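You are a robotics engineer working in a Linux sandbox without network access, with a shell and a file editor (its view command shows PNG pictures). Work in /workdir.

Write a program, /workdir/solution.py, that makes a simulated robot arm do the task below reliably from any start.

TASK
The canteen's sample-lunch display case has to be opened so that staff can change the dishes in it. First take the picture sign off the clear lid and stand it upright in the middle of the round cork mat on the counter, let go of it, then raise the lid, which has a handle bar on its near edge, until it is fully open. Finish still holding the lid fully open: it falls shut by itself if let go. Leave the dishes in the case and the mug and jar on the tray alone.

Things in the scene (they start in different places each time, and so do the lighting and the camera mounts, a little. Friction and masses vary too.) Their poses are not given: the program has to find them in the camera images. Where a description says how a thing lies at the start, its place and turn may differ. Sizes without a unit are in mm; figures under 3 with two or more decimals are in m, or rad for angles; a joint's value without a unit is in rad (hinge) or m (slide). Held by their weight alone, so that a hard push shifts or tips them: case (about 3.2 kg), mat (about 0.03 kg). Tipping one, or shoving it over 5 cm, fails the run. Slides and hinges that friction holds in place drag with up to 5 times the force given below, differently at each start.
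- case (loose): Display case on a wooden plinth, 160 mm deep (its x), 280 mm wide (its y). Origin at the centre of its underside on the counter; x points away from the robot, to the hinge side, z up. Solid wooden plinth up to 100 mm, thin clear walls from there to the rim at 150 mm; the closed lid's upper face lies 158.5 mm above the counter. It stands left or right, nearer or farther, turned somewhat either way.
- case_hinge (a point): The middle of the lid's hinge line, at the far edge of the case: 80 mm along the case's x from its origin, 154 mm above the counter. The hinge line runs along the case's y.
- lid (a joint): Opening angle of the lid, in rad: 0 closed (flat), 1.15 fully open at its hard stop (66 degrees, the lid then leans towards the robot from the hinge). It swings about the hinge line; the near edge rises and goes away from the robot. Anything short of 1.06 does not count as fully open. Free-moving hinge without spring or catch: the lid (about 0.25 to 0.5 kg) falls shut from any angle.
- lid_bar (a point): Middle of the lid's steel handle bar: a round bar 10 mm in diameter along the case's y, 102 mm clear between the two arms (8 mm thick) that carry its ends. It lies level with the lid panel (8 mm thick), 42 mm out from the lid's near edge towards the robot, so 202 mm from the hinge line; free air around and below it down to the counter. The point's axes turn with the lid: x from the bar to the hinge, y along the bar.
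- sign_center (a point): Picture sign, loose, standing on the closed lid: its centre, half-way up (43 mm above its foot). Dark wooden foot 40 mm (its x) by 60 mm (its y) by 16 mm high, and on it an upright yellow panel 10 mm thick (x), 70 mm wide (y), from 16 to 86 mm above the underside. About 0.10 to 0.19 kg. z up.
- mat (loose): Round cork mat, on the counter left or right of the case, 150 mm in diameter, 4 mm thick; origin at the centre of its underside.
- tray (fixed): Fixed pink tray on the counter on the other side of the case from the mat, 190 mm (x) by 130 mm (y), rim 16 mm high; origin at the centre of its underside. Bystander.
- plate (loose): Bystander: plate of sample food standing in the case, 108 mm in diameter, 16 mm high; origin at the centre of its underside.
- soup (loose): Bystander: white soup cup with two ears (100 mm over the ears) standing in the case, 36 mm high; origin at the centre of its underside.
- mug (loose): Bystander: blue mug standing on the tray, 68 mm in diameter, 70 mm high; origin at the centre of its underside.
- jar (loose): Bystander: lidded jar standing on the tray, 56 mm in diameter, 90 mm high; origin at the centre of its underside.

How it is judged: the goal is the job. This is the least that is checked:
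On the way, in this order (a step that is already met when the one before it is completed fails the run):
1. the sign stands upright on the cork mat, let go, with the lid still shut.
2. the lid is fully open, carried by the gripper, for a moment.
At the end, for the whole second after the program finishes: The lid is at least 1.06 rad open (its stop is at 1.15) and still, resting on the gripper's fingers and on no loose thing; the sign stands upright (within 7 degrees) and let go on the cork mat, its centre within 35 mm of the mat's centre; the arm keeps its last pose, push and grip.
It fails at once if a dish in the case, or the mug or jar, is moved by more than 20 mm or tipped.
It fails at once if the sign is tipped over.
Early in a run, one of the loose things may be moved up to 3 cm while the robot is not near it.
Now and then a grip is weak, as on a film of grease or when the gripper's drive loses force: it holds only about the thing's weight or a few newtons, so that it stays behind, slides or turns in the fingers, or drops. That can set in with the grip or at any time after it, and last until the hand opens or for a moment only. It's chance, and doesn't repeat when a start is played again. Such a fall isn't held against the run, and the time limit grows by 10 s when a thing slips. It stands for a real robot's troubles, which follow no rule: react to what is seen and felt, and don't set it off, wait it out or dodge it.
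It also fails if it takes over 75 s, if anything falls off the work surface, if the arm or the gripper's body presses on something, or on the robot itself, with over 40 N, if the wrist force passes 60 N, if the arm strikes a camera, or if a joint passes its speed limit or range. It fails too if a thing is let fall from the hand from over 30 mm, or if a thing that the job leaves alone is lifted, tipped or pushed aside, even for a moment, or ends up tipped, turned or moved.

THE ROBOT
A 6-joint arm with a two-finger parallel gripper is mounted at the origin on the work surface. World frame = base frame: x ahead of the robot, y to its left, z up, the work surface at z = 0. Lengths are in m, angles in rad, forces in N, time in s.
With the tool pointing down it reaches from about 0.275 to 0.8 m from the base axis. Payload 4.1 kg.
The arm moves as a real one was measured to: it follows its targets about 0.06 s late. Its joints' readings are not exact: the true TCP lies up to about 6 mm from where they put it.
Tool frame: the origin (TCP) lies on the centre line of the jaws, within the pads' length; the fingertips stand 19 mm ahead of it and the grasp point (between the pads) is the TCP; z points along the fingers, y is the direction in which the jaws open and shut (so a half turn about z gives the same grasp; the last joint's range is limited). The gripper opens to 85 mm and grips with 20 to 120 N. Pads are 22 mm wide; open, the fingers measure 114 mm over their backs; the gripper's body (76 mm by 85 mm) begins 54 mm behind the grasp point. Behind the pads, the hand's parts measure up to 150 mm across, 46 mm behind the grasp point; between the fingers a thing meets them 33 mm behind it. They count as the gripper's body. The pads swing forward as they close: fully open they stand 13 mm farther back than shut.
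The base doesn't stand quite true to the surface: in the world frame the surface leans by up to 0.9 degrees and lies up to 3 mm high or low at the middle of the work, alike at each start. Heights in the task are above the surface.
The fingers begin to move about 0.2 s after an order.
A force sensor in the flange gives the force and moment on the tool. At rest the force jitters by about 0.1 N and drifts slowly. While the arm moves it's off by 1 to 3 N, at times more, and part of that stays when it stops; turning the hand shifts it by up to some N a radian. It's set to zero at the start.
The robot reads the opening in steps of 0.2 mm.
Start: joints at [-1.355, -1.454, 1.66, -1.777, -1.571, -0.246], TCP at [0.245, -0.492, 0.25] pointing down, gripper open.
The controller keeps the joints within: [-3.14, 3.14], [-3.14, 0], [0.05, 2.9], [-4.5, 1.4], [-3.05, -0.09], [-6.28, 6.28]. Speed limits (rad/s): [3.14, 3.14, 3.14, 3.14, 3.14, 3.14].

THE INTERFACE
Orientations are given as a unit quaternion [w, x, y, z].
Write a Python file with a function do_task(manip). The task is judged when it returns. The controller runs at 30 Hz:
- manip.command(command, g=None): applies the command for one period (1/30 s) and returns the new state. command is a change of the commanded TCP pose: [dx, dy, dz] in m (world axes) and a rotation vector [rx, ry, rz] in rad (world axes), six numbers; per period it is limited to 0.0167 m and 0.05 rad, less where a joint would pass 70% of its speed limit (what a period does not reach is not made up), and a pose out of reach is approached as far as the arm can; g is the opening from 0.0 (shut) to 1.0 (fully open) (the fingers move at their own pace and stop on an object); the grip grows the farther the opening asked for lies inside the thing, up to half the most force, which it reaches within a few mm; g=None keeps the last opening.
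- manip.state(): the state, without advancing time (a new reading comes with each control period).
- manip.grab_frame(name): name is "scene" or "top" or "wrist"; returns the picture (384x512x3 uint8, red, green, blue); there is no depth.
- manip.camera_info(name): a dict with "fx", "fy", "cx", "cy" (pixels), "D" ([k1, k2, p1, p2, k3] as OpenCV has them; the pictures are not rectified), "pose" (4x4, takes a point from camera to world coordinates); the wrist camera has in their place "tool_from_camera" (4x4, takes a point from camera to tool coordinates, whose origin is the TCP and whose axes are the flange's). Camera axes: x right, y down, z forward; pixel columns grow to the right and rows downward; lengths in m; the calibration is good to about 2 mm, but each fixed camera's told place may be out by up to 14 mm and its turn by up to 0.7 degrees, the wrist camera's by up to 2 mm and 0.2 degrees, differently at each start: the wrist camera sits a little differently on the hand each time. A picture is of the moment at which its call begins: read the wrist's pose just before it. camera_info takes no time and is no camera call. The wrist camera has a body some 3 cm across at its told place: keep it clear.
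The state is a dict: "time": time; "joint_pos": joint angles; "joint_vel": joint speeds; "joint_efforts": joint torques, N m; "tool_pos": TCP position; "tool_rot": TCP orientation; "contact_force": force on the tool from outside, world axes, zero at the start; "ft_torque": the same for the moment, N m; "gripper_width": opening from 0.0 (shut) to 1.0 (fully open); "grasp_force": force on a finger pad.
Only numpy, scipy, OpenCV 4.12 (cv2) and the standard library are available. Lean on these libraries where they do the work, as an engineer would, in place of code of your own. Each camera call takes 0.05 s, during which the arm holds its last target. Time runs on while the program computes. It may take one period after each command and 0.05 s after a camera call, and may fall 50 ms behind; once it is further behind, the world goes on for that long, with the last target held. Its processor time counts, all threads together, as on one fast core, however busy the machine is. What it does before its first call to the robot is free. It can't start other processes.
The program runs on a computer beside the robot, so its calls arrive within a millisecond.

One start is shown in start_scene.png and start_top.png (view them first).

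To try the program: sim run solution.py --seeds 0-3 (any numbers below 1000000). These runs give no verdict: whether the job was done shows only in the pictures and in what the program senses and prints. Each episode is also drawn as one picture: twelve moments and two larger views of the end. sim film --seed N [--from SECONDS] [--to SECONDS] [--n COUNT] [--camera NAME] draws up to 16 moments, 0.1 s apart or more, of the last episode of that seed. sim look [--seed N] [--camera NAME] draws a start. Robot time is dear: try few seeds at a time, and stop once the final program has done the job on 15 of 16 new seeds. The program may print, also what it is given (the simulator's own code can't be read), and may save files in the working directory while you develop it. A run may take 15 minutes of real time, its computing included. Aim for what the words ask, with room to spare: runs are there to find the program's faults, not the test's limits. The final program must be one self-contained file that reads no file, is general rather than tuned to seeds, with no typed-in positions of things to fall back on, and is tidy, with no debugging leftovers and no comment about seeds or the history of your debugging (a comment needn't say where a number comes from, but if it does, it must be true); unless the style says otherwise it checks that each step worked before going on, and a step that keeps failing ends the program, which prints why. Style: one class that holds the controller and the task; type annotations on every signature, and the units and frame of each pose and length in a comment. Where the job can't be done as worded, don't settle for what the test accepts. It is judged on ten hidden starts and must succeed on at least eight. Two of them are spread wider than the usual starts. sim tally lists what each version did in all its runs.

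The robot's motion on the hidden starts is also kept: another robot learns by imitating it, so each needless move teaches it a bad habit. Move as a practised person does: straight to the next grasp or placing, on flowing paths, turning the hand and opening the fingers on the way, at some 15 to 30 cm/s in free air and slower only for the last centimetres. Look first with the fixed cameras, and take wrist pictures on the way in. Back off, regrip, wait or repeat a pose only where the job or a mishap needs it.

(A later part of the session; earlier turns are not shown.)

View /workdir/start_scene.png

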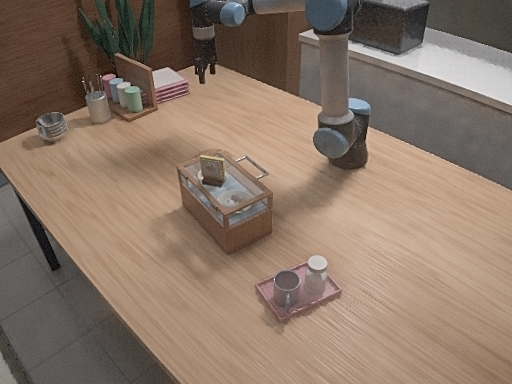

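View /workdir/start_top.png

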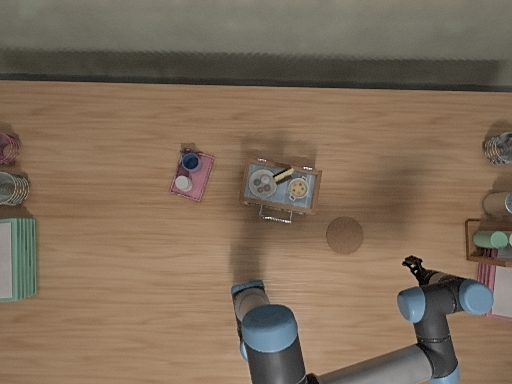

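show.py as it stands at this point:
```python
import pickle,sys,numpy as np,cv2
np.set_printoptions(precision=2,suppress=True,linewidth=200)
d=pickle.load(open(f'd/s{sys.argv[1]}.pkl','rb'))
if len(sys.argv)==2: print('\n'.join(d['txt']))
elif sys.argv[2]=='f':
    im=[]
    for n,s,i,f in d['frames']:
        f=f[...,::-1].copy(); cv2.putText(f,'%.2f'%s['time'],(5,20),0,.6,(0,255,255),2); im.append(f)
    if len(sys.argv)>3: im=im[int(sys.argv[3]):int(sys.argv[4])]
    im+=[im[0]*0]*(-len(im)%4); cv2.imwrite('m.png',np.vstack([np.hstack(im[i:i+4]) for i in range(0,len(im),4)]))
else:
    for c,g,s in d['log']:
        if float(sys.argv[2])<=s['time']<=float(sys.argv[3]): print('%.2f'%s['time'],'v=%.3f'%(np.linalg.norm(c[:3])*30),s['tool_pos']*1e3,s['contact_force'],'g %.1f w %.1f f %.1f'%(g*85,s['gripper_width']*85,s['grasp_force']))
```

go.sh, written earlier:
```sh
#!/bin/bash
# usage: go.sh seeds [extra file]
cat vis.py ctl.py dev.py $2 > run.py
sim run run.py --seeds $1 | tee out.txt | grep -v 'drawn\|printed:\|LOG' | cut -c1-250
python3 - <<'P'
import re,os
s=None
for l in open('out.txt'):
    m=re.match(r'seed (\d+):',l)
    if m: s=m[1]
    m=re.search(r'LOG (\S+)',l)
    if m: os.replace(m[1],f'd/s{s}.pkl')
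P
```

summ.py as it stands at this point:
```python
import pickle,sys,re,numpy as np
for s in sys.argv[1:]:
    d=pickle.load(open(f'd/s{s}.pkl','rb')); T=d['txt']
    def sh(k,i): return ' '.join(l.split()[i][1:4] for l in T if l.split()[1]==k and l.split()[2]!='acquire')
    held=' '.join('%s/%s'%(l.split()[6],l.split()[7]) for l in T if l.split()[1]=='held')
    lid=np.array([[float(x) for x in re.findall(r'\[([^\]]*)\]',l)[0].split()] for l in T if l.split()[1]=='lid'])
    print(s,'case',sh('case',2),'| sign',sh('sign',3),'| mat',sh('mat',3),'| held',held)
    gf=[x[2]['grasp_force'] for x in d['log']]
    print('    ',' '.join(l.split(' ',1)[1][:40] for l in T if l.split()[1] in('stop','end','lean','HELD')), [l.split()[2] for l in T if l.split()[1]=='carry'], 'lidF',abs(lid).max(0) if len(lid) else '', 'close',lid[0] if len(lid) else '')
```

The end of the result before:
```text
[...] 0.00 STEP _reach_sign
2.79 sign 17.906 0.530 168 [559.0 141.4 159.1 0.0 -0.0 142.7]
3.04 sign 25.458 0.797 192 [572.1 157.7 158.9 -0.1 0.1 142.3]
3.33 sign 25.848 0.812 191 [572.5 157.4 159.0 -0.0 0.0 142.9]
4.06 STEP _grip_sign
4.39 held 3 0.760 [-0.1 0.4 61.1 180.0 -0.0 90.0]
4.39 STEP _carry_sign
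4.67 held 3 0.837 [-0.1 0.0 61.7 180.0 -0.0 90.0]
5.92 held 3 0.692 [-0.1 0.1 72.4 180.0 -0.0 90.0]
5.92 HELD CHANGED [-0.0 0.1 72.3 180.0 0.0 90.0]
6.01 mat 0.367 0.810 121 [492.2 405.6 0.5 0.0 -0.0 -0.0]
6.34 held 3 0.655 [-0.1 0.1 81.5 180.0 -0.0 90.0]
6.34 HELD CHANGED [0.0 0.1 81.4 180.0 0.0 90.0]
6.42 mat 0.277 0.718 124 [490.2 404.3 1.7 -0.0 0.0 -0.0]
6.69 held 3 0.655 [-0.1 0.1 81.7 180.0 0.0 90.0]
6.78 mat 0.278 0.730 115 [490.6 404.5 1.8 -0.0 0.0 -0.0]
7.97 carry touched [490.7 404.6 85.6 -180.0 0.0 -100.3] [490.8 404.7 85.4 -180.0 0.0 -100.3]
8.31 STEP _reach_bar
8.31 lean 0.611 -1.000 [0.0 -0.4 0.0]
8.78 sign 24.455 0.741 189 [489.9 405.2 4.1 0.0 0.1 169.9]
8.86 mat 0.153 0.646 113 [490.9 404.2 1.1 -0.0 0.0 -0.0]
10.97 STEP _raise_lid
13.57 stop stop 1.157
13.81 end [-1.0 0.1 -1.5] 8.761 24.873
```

```bash
cd /workdir; echo '[1,0.9,0.4,11]' > fault.json; ./go.sh 22-24 fault.py; for s in 22 23 24; do echo == $s; python3 show.py $s | grep  'STEP\|stray\|rescue\|carry'; done
echo '[2,0.15,0.5,34]' > fault.json; ./go.sh 25 fault.py;  python3 show.py 25 | grep -v 'cand' | tail -n +25 | awk '!/ lid /|| NR%4==0'
```

```text
seed 22: ran (23.94 s, 0.33 s of it while the program computed)
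  peaks (forces smoothed over 0.04 s; joint_speed as a share of its limit): {'wrist_N': 14.56, 'joint_speed': 0.7}
    At 5.5 s the sign fell from the fingers.
    At 6.6 s the sign has fallen over or stands against the case.
    Done: the sign stands 2 mm from the mat's centre, and the lid is held at its stop, felt at 1.16 rad.
seed 23: ran (17.92 s, 0.59 s of it while the program computed)
  peaks (forces smoothed over 0.04 s; joint_speed as a share of its limit): {'wrist_N': 3.99, 'joint_speed': 0.46}
    At 5.7 s the sign fell from the fingers.
    At 6.9 s the sign cannot be seen.
    At 10.2 s the sign cannot be seen.
    At 13.4 s the sign cannot be seen.
    At 16.4 s the sign has fallen over or stands against the case.
    Giving up: the sign lies where the hand cannot take it.
seed 24: ran (8.08 s, 0.22 s of it while the program computed)
  peaks (forces smoothed over 0.04 s; joint_speed as a share of its limit): {'wrist_N': 3.93, 'joint_speed': 0.23}
    At 5.3 s the sign fell from the fingers.
    At 6.6 s the sign has fallen over or stands against the case.
    Giving up: the sign lies where the hand cannot take it.
3 run
== 22
0.00 STEP _survey
0.00 STEP _reach_sign
3.48 STEP _grip_sign
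3.82 STEP _carry_sign
5.45 carry halted [539.0 220.7 264.1 180.0 0.0 -71.7] [539.5 219.0 264.1 -180.0 0.0 -71.5]
5.45 STEP _search_sign
6.62 stray 0.918 [559.9 173.4 36.3 89.7 -0.1 -178.0]
6.62 STEP _rescue_sign
6.62 rescue [558.7 209.3 41.5 180.0 -44.9 -88.0] [505.8 359.1 34.2 -180.0 44.9 -128.0] 0.010
14.53 rescue put touched [505.6 359.1 39.4 180.0 44.8 -128.0]
15.06 STEP _search_sign
17.09 stray 0.958 [508.1 364.4 1.9 -0.1 0.3 142.7]
17.09 STEP _reach_bar
19.77 STEP _raise_lid
== 23
0.00 STEP _survey
0.00 STEP _reach_sign
3.69 STEP _grip_sign
4.03 STEP _carry_sign
5.69 carry halted [462.0 -170.5 264.3 180.0 0.0 50.1] [462.8 -168.8 264.3 -180.0 0.0 49.6]
5.69 STEP _search_sign
6.86 stray 0.376 [422.1 15.1 37.1 90.0 -0.0 28.3]
6.86 STEP _search_sign
10.18 stray 0.463 [451.6 -101.7 193.3 89.8 0.0 110.3]
10.18 STEP _search_sign
13.36 stray 0.377 [413.7 -10.5 37.1 90.0 -0.0 89.9]
13.36 STEP _search_sign
16.42 stray 0.554 [486.5 62.1 36.8 90.0 -0.1 28.1]
16.42 STEP _rescue_sign
== 24
0.00 STEP _survey
0.00 STEP _reach_sign
3.36 STEP _grip_sign
3.69 STEP _carry_sign
5.34 carry halted [584.6 -322.3 243.1 180.0 0.0 -77.3] [584.4 -321.1 244.0 180.0 0.0 -77.3]
5.34 STEP _search_sign
6.61 stray 0.509 [668.7 -177.9 37.3 89.8 0.1 -52.0]
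6.61 STEP _rescue_sign
seed 25: ran (20.1 s, 0.22 s of it while the program computed)
  peaks (forces smoothed over 0.04 s; joint_speed as a share of its limit): {'wrist_N': 21.17, 'joint_speed': 0.51}
    At 4.1 s the sign slips in the fingers.
    At 6.0 s the sign slips in the fingers.
    At 6.6 s the sign is not where it was set down.
    Done: the sign stands 2 mm from the mat's centre, and the lid is held at its stop, felt at 1.16 rad.
1 run
6.03 carry halted [588.7 -86.1 245.7 180.0 0.0 4.5] [588.9 -86.0 244.8 180.0 -0.0 4.5]
6.03 STEP _regrip_sign
6.03 held 3 0.475 [-0.8 0.1 77.8 180.0 0.0 -90.0]
6.03 held 15 0.617 [1.0 1.1 91.7 178.4 0.0 -90.0]
6.03 HELD CHANGED [1.7 1.1 88.8 178.4 0.0 -90.0]
6.58 STEP _search_sign
7.68 case 0.846 169 [625.9 -27.6 0.7 -0.0 -0.0 -4.7]
7.68 stray 0.861 [592.1 -86.0 158.1 -0.4 -0.1 94.7]
7.68 mat 0.576 0.872 117 [517.7 -324.8 0.6 -0.0 0.0 -0.0]
7.68 STEP _reach_sign
7.90 case 0.865 193 [625.8 -27.9 0.5 -0.1 -0.0 -4.8]
7.98 sign 29.596 0.859 163 [591.6 -86.3 158.8 0.0 0.0 94.9]
7.98 case 0.872 195 [625.8 -27.5 0.7 -0.0 -0.0 -4.7]
8.07 sign 29.129 0.840 163 [591.6 -86.1 159.1 0.0 0.0 94.8]
8.30 case 0.886 175 [625.8 -27.2 0.3 -0.0 -0.0 -4.7]
8.38 sign 29.199 0.880 191 [589.5 -86.1 158.8 0.0 -0.1 94.8]
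9.12 STEP _grip_sign
9.45 held 3 0.879 [1.4 0.0 63.9 180.0 0.0 -90.0]
9.45 STEP _carry_sign
9.73 held 3 0.897 [1.4 -0.0 64.2 180.0 0.0 -90.0]
10.95 held 3 0.710 [1.4 -0.0 63.6 180.0 0.0 -90.0]
11.03 mat 0.445 0.903 103 [512.4 -323.5 2.0 -0.0 0.0 -0.0]
11.37 held 3 0.523 [1.4 -0.1 66.0 180.0 0.0 -90.0]
11.37 held 15 0.755 [-0.6 -0.2 63.0 -178.1 0.0 -90.0]
11.45 mat 0.501 0.862 116 [512.2 -324.3 1.3 0.0 -0.0 -0.0]
11.72 held 3 0.596 [1.4 -0.1 67.9 180.0 0.0 -90.0]
11.72 held 15 0.726 [-1.0 -0.1 63.9 -177.8 0.0 -90.0]
11.80 mat 0.444 0.736 110 [512.6 -324.8 0.5 -0.0 -0.0 0.0]
12.83 carry touched [512.6 -324.9 66.4 180.0 0.0 85.3] [512.7 -324.9 66.0 180.0 0.0 85.3]
13.17 STEP _reach_bar
13.17 lean 0.611 1.000 [0.0 0.5 0.0]
13.63 sign 22.458 0.804 163 [512.1 -323.0 5.2 -0.0 -0.0 175.7]
13.72 mat 0.340 0.830 112 [512.7 -324.9 0.2 -0.0 -0.0 0.0]
14.82 case 0.891 128 [627.0 -27.1 -0.2 -0.0 -0.0 -4.7]
15.07 case 0.875 144 [625.3 -26.3 1.0 -0.1 -0.1 -4.7]
15.38 case 0.746 138 [626.8 -27.5 0.3 -0.1 -0.1 -4.6]
15.97 STEP _raise_lid
16.30 lid 0.006 [2.4 0.5 3.3] -4.746 [-0.0 0.0 -0.0] 8.923 26.527
16.43 lid 0.052 [3.4 -0.2 -2.8] -3.465 [0.4 0.0 -0.0] 8.923 26.761
16.57 lid 0.153 [-2.9 -0.6 -3.4] -3.131 [0.5 -0.0 -0.0] 8.923 27.037
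16.70 lid 0.272 [-7.4 0.2 -2.9] 0.043 [0.0 0.0 0.1] 8.923 26.800
16.83 lid 0.390 [-2.9 -0.9 -2.9] 0.574 [-0.3 -0.0 0.2] 8.923 26.631
16.97 lid 0.509 [-2.7 -1.5 -3.0] -0.024 [-0.5 -0.1 0.3] 8.923 26.445
17.10 lid 0.628 [-4.7 -1.0 -3.3] 0.216 [-0.8 -0.1 0.5] 8.923 26.131
17.23 lid 0.747 [-1.9 -1.7 -2.4] 0.819 [-1.0 -0.2 0.6] 8.923 25.951
17.37 lid 0.865 [-2.4 -2.4 -3.6] -0.377 [-1.1 -0.4 0.8] 8.923 26.142
17.50 lid 0.968 [-2.3 -2.2 -3.6] 1.220 [-1.2 -0.6 0.9] 8.761 25.536
17.63 lid 1.035 [-1.4 -3.0 -2.2] 0.865 [-1.3 -0.8 1.0] 8.761 25.453
17.77 lid 1.078 [-2.5 -2.0 -2.3] 0.872 [-1.4 -1.0 1.1] 8.761 25.349
17.90 lid 1.104 [-4.2 -1.3 -3.4] 0.309 [-1.5 -1.1 1.3] 8.761 25.236
18.03 lid 1.121 [-1.3 -0.6 -1.9] 0.590 [-1.6 -1.2 1.4] 8.761 25.231
18.17 lid 1.132 [-2.4 -0.8 -1.3] 0.266 [-1.6 -1.3 1.5] 8.761 25.169
18.30 lid 1.140 [-0.2 -0.4 -2.2] 0.041 [-1.6 -1.3 1.5] 8.761 25.155
18.43 lid 1.149 [-0.2 -0.7 -2.2] -0.526 [-1.6 -1.4 1.5] 8.761 25.142
18.57 lid 1.157 [-0.2 -0.8 -2.1] -4.744 [-1.6 -1.4 1.5] 8.761 25.494
18.57 stop stop 1.157
18.80 end [-1.3 -0.4 -1.3] 8.761 25.263
```

```bash
cd /workdir; python3 show.py 25 | grep -v 'cand\| lid ' | head -28; python3 show.py 25 3.5 6.7; python3 - <<'E'
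import pickle,cv2,numpy as np
im=[]
for s,ks in ((22,(6,7)),(23,(6,7,8,9)),(24,(6,7))):
    d=pickle.load(open(f'd/s{s}.pkl','rb'))
    for k in ks:
        k=min(k,len(d['frames'])-1)
        f=d['frames'][k][3][...,::-1].copy(); cv2.putText(f,'%d %.2f'%(s,d['frames'][k][1]['time']),(5,20),0,.6,(0,255,255),2); im.append(f)
cv2.imwrite('m.png',np.vstack([np.hstack(im[:4]),np.hstack(im[4:])]))
E
ls -t pics | head -5
```

View /workdir/m.png

```text
0.00 STEP _survey
0.00 survey 0.665 9.290 0.753 [614.0 -30.0 0.0 0.0 0.0 -4.0] [581.5 -90.0 158.5 0.0 0.0 97.5] [485.0 -315.0 0.0 0.0 0.0 0.0]
0.00 STEP _reach_sign
1.90 case acquire 0.340
1.90 case 0.525 120 [626.8 -27.8 -1.1 -0.1 -0.0 -5.8]
1.98 sign 28.778 0.935 138 [588.4 -83.2 157.8 0.0 -0.2 94.9]
2.18 case acquire 0.360
2.18 case 0.909 143 [625.4 -26.6 1.2 -0.0 0.0 -4.7]
2.27 sign 30.456 0.895 200 [588.9 -84.9 159.1 -0.0 -0.1 94.1]
2.47 case 0.770 178 [625.9 -27.0 0.7 -0.0 0.0 -4.7]
2.55 sign 30.763 0.812 160 [589.1 -85.6 159.1 0.0 0.0 94.4]
3.28 STEP _grip_sign
3.58 held 3 0.880 [0.2 -0.6 61.3 -180.0 0.0 -90.0]
3.58 STEP _carry_sign
3.87 held 3 0.817 [0.2 -0.0 69.1 -180.0 0.0 -90.0]
3.87 HELD CHANGED [-0.1 -0.0 68.9 -180.0 0.0 -90.0]
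4.08 carry halted [588.9 -85.8 247.1 -180.0 -0.0 4.4] [589.1 -85.7 246.1 180.0 -0.0 4.4]
4.08 STEP _regrip_sign
4.08 held 3 0.817 [0.1 -0.0 85.2 -180.0 0.0 -90.0]
4.08 HELD CHANGED [-0.1 -0.0 84.9 -180.0 0.0 -90.0]
5.13 STEP _grip_sign
5.53 held 3 0.887 [-0.8 0.1 63.9 180.0 0.0 -90.0]
5.53 STEP _carry_sign
5.82 held 3 0.906 [-0.8 -0.0 63.8 180.0 0.0 -90.0]
6.03 carry halted [588.7 -86.1 245.7 180.0 0.0 4.5] [588.9 -86.0 244.8 180.0 -0.0 4.5]
6.03 STEP _regrip_sign
6.03 held 3 0.475 [-0.8 0.1 77.8 180.0 0.0 -90.0]
6.03 held 15 0.617 [1.0 1.1 91.7 178.4 0.0 -90.0]
3.52 v=0.000 [589.07 -85.54 220.08] [0.41 0.74 0.48] g 9.0 w 10.2 f 0.0
3.55 v=0.000 [589.09 -85.51 220.14] [-0.37 -0.16  0.68] g 9.0 w 9.6 f 26.7
3.58 v=0.000 [589.09 -85.53 220.18] [-0.11  0.07  0.98] g 9.0 w 9.6 f 27.1
3.67 v=0.013 [589.08 -85.53 220.18] [ 0.23 -0.3  -0.47] g 9.0 w 9.6 f 26.9
3.70 v=0.021 [588.98 -85.51 220.33] [-0.21  0.34 -1.87] g 9.0 w 9.6 f 26.9
3.73 v=0.037 [588.94 -85.47 220.79] [-0.36  0.3  -2.01] g 9.0 w 9.6 f 26.9
3.77 v=0.058 [588.9  -85.47 221.75] [-0.01  0.21 -2.6 ] g 9.0 w 9.6 f 26.1
3.80 v=0.080 [588.87 -85.46 223.34] [ 0.15  0.32 -2.45] g 9.0 w 9.7 f 10.9
3.83 v=0.105 [588.88 -85.46 225.69] [-0.21  0.44 -2.01] g 9.0 w 9.9 f 8.7
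3.87 v=0.127 [588.89 -85.46 228.83] [ 0.26  0.39 -1.29] g 9.0 w 9.9 f 7.9
3.95 v=0.161 [589.18 -85.53 235.38] [ 0.12 -0.36 -2.79] g 9.0 w 9.9 f 6.3
3.98 v=0.097 [588.88 -85.48 238.02] [ 0.09  0.05 -2.42] g 9.0 w 9.9 f 5.8
4.02 v=0.057 [588.96 -85.54 241.52] [ 0.53  0.41 -0.72] g 9.0 w 9.9 f 5.2
4.05 v=0.033 [589.09 -85.64 244.31] [0.78 0.46 0.88] g 9.0 w 9.9 f 4.7
4.08 v=0.020 [589.1  -85.75 246.07] [ 0.2  -0.14  0.03] g 9.0 w 9.7 f 6.6
4.17 v=0.005 [589.   -85.87 247.3 ] [ 0.38 -0.3   0.32] g 9.0 w 9.7 f 7.8
4.20 v=0.006 [589.01 -85.83 247.19] [ 0.42 -0.28  1.11] g 9.0 w 9.7 f 8.0
4.23 v=0.008 [588.97 -85.82 247.02] [0.15 0.47 1.59] g 9.0 w 9.7 f 8.0
4.27 v=0.022 [588.96 -85.79 246.83] [0.08 0.04 0.52] g 9.0 w 9.7 f 8.1
4.30 v=0.000 [588.91 -85.73 246.92] [ 0.19 -0.12 -0.45] g 30.0 w 9.7 f 7.9
4.33 v=0.000 [588.94 -85.75 247.11] [-0.19 -0.31 -0.06] g 30.0 w 9.7 f 7.8
4.37 v=0.000 [588.95 -85.74 247.19] [ 0.15 -0.29 -0.27] g 30.0 w 9.7 f 7.8
4.40 v=0.000 [588.95 -85.75 247.18] [ 0.34 -0.27 -0.24] g 30.0 w 9.7 f 7.8
4.43 v=0.000 [588.94 -85.73 247.16] [ 0.26 -0.26 -0.06] g 30.0 w 9.7 f 7.8
4.47 v=0.000 [588.95 -85.74 247.19] [ 0.38 -0.19 -0.13] g 30.0 w 9.7 f 7.8
4.50 v=0.000 [588.96 -85.75 247.19] [ 0.27 -0.37  0.3 ] g 30.0 w 13.3 f 0.0
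4.53 v=0.000 [588.97 -85.77 247.22] [ 0.07 -0.37  0.35] g 30.0 w 18.0 f 0.0
4.57 v=0.000 [588.94 -85.77 247.19] [ 0.15 -0.31  0.22] g 30.0 w 23.0 f 0.0
4.60 v=0.013 [588.96 -85.78 247.2 ] [ 0.01 -0.39  0.69] g 30.0 w 27.9 f 0.0
4.63 v=0.021 [588.99 -85.8  246.96] [ 0.2  -0.16  0.69] g 30.0 w 29.9 f 0.0
4.67 v=0.037 [589.   -85.81 246.4 ] [ 0.26 -0.36  1.04] g 30.0 w 30.0 f 0.0
4.70 v=0.058 [589.   -85.81 245.35] [-0.2  -0.23  1.22] g 30.0 w 30.0 f 0.0
4.73 v=0.073 [589.04 -85.83 243.83] [-0.34  0.07  1.32] g 30.0 w 30.0 f 0.0
4.77 v=0.085 [589.03 -85.82 241.65] [ 0.34 -0.11  1.15] g 30.0 w 30.0 f 0.0
4.80 v=0.090 [589.02 -85.83 239.01] [-0.03 -0.23  0.67] g 30.0 w 30.0 f 0.0
4.83 v=0.088 [588.96 -85.81 236.08] [ 0.31 -0.2   0.77] g 30.0 w 30.0 f 0.0
4.87 v=0.081 [588.9  -85.79 233.09] [ 0.46 -0.37  0.42] g 30.0 w 30.0 f 0.0
4.90 v=0.073 [588.84 -85.81 230.23] [ 0.57 -0.29 -0.22] g 30.0 w 30.0 f 0.0
4.93 v=0.063 [588.8  -85.78 227.62] [ 0.42 -0.49 -0.3 ] g 30.0 w 30.0 f 0.0
4.97 v=0.051 [588.76 -85.78 225.31] [-0.05  0.42  0.1 ] g 30.0 w 30.0 f 0.0
5.00 v=0.038 [588.75 -85.77 223.44] [-0.19 -0.14  0.02] g 30.0 w 30.0 f 0.0
5.03 v=0.024 [588.74 -85.77 221.97] [-0.05  0.15  0.34] g 30.0 w 30.0 f 0.0
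5.07 v=0.013 [588.77 -85.79 221.04] [-0.15  0.01  0.52] g 30.0 w 30.0 f 0.0
5.10 v=0.005 [588.72 -85.74 220.33] [ 0.05 -0.35  0.12] g 30.0 w 30.0 f 0.0
5.13 v=0.001 [588.74 -85.78 220.08] [-0.03 -0.56  0.16] g 30.0 w 30.0 f 0.0
5.17 v=0.000 [588.74 -85.78 219.95] [-0.03 -0.1   0.65] g 9.0 w 30.0 f 0.0
5.20 v=0.000 [588.78 -85.78 219.99] [-0.07 -0.21  0.62] g 9.0 w 30.0 f 0.0
5.23 v=0.000 [588.8  -85.79 220.03] [-0.16 -0.22  0.78] g 9.0 w 30.0 f 0.0
5.27 v=0.000 [588.8  -85.79 220.03] [-0.07  0.02  0.59] g 9.0 w 30.0 f 0.0
5.30 v=0.000 [588.81 -85.79 220.05] [ 0.16 -0.33  0.46] g 9.0 w 30.0 f 0.0
5.33 v=0.000 [588.81 -85.82 220.09] [-0.1  -0.3   0.45] g 9.0 w 30.0 f 0.0
5.37 v=0.000 [588.81 -85.8  220.08] [-0.12 -0.23  0.33] g 9.0 w 26.4 f 0.0
5.40 v=0.000 [588.81 -85.81 220.1 ] [-0.05 -0.22  0.5 ] g 9.0 w 21.7 f 0.0
5.43 v=0.000 [588.8  -85.79 220.05] [-0.03 -0.12  0.24] g 9.0 w 16.7 f 0.0
5.47 v=0.000 [588.81 -85.78 220.08] [ 0.06 -0.3   0.4 ] g 9.0 w 11.8 f 0.0
5.50 v=0.000 [588.82 -85.81 220.13] [-0.35 -0.38  1.35] g 9.0 w 9.6 f 24.8
5.53 v=0.000 [588.83 -85.82 220.14] [-0.06 -0.15  1.02] g 9.0 w 9.6 f 27.0
5.62 v=0.013 [588.8  -85.82 220.16] [ 0.2  -0.18 -0.39] g 9.0 w 9.6 f 26.9
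5.65 v=0.021 [588.72 -85.77 220.3 ] [ 0.04 -0.11 -1.6 ] g 9.0 w 9.6 f 26.9
5.68 v=0.037 [588.69 -85.73 220.79] [ 0.35 -0.03 -1.73] g 34.0 w 9.6 f 26.9
5.72 v=0.058 [588.63 -85.74 221.76] [ 0.12 -0.46 -1.93] g 34.0 w 9.6 f 26.9
5.75 v=0.080 [588.61 -85.73 223.32] [ 0.47 -0.34 -2.35] g 34.0 w 9.6 f 26.9
5.78 v=0.105 [588.6  -85.74 225.66] [ 0.19  0.06 -2.37] g 34.0 w 9.6 f 26.9
5.82 v=0.127 [588.59 -85.71 228.75] [-0.47 -0.46 -2.87] g 34.0 w 9.6 f 26.9
5.90 v=0.140 [588.97 -85.84 235.37] [-0.22  0.15 -1.28] g 34.0 w 15.4 f 0.0
5.93 v=0.087 [588.69 -85.74 237.64] [-0.42  0.53 -1.27] g 34.0 w 20.3 f 0.0
5.97 v=0.052 [588.73 -85.8  240.7 ] [0.42 0.3  1.26] g 34.0 w 25.3 f 0.0
6.00 v=0.031 [588.83 -85.93 243.24] [-0.12  0.08  1.37] g 34.0 w 30.3 f 0.0
6.03 v=0.019 [588.86 -86.02 244.83] [-0.16  0.1   0.74] g 34.0 w 33.6 f 0.0
6.12 v=0.006 [588.76 -86.15 245.96] [-0.35  0.2   0.35] g 34.0 w 34.1 f 0.0
6.15 v=0.007 [588.82 -86.05 245.9 ] [-0.21  0.12  0.29] g 34.0 w 34.1 f 0.0
6.18 v=0.010 [588.97 -86.07 245.76] [-0.05  0.19  0.22] g 9.0 w 34.1 f 0.0
6.22 v=0.012 [589.18 -86.04 245.63] [-0.15  0.12  0.37] g 9.0 w 34.1 f 0.0
6.25 v=0.013 [589.49 -86.01 245.4 ] [-0.08  0.36  0.23] g 9.0 w 34.1 f 0.0
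6.28 v=0.012 [589.89 -86.02 245.32] [-0.13  0.28  0.23] g 9.0 w 34.1 f 0.0
6.32 v=0.009 [590.34 -85.97 245.2 ] [ 0.17 -0.09  0.25] g 9.0 w 34.1 f 0.0
6.35 v=0.007 [590.7  -85.96 245.14] [ 0.56 -0.06  0.03] g 9.0 w 34.1 f 0.0
6.38 v=0.004 [591.01 -85.94 244.98] [ 0.44 -0.13 -0.18] g 9.0 w 30.5 f 0.0
6.42 v=0.001 [591.17 -85.91 244.89] [ 0.2  -0.39  0.12] g 9.0 w 25.6 f 0.0
6.45 v=0.013 [591.26 -85.9  244.77] [ 0.13 -0.28  0.35] g 30.0 w 20.8 f 0.0
6.48 v=0.021 [591.28 -85.92 244.51] [-0.23 -0.59  0.73] g 30.0 w 15.7 f 0.0
6.52 v=0.037 [591.25 -86.   243.95] [ 0.02 -3.13  1.43] g 30.0 w 10.9 f 0.3
6.55 v=0.057 [591.32 -86.14 243.17] [-4.94  1.57 23.45] g 30.0 w 9.4 f 20.7
6.58 v=0.085 [591.61 -86.27 243.22] [-4.56  1.42 25.78] g 30.0 w 9.4 f 22.1
6.62 v=0.000 [591.48 -86.2  243.71] [ 0.29 -0.6   1.56] g 32.0 w 9.4 f 20.1
6.65 v=0.000 [591.35 -86.11 243.78] [-0.04 -0.32  0.2 ] g 32.0 w 13.0 f 0.0
6.68 v=0.000 [591.31 -86.12 243.7 ] [-0.04 -0.55  0.08] g 32.0 w 17.7 f 0.0
film_28_25.png
film_27_24.png
film_27_23.png
film_27_22.png
film_24_21.png
```

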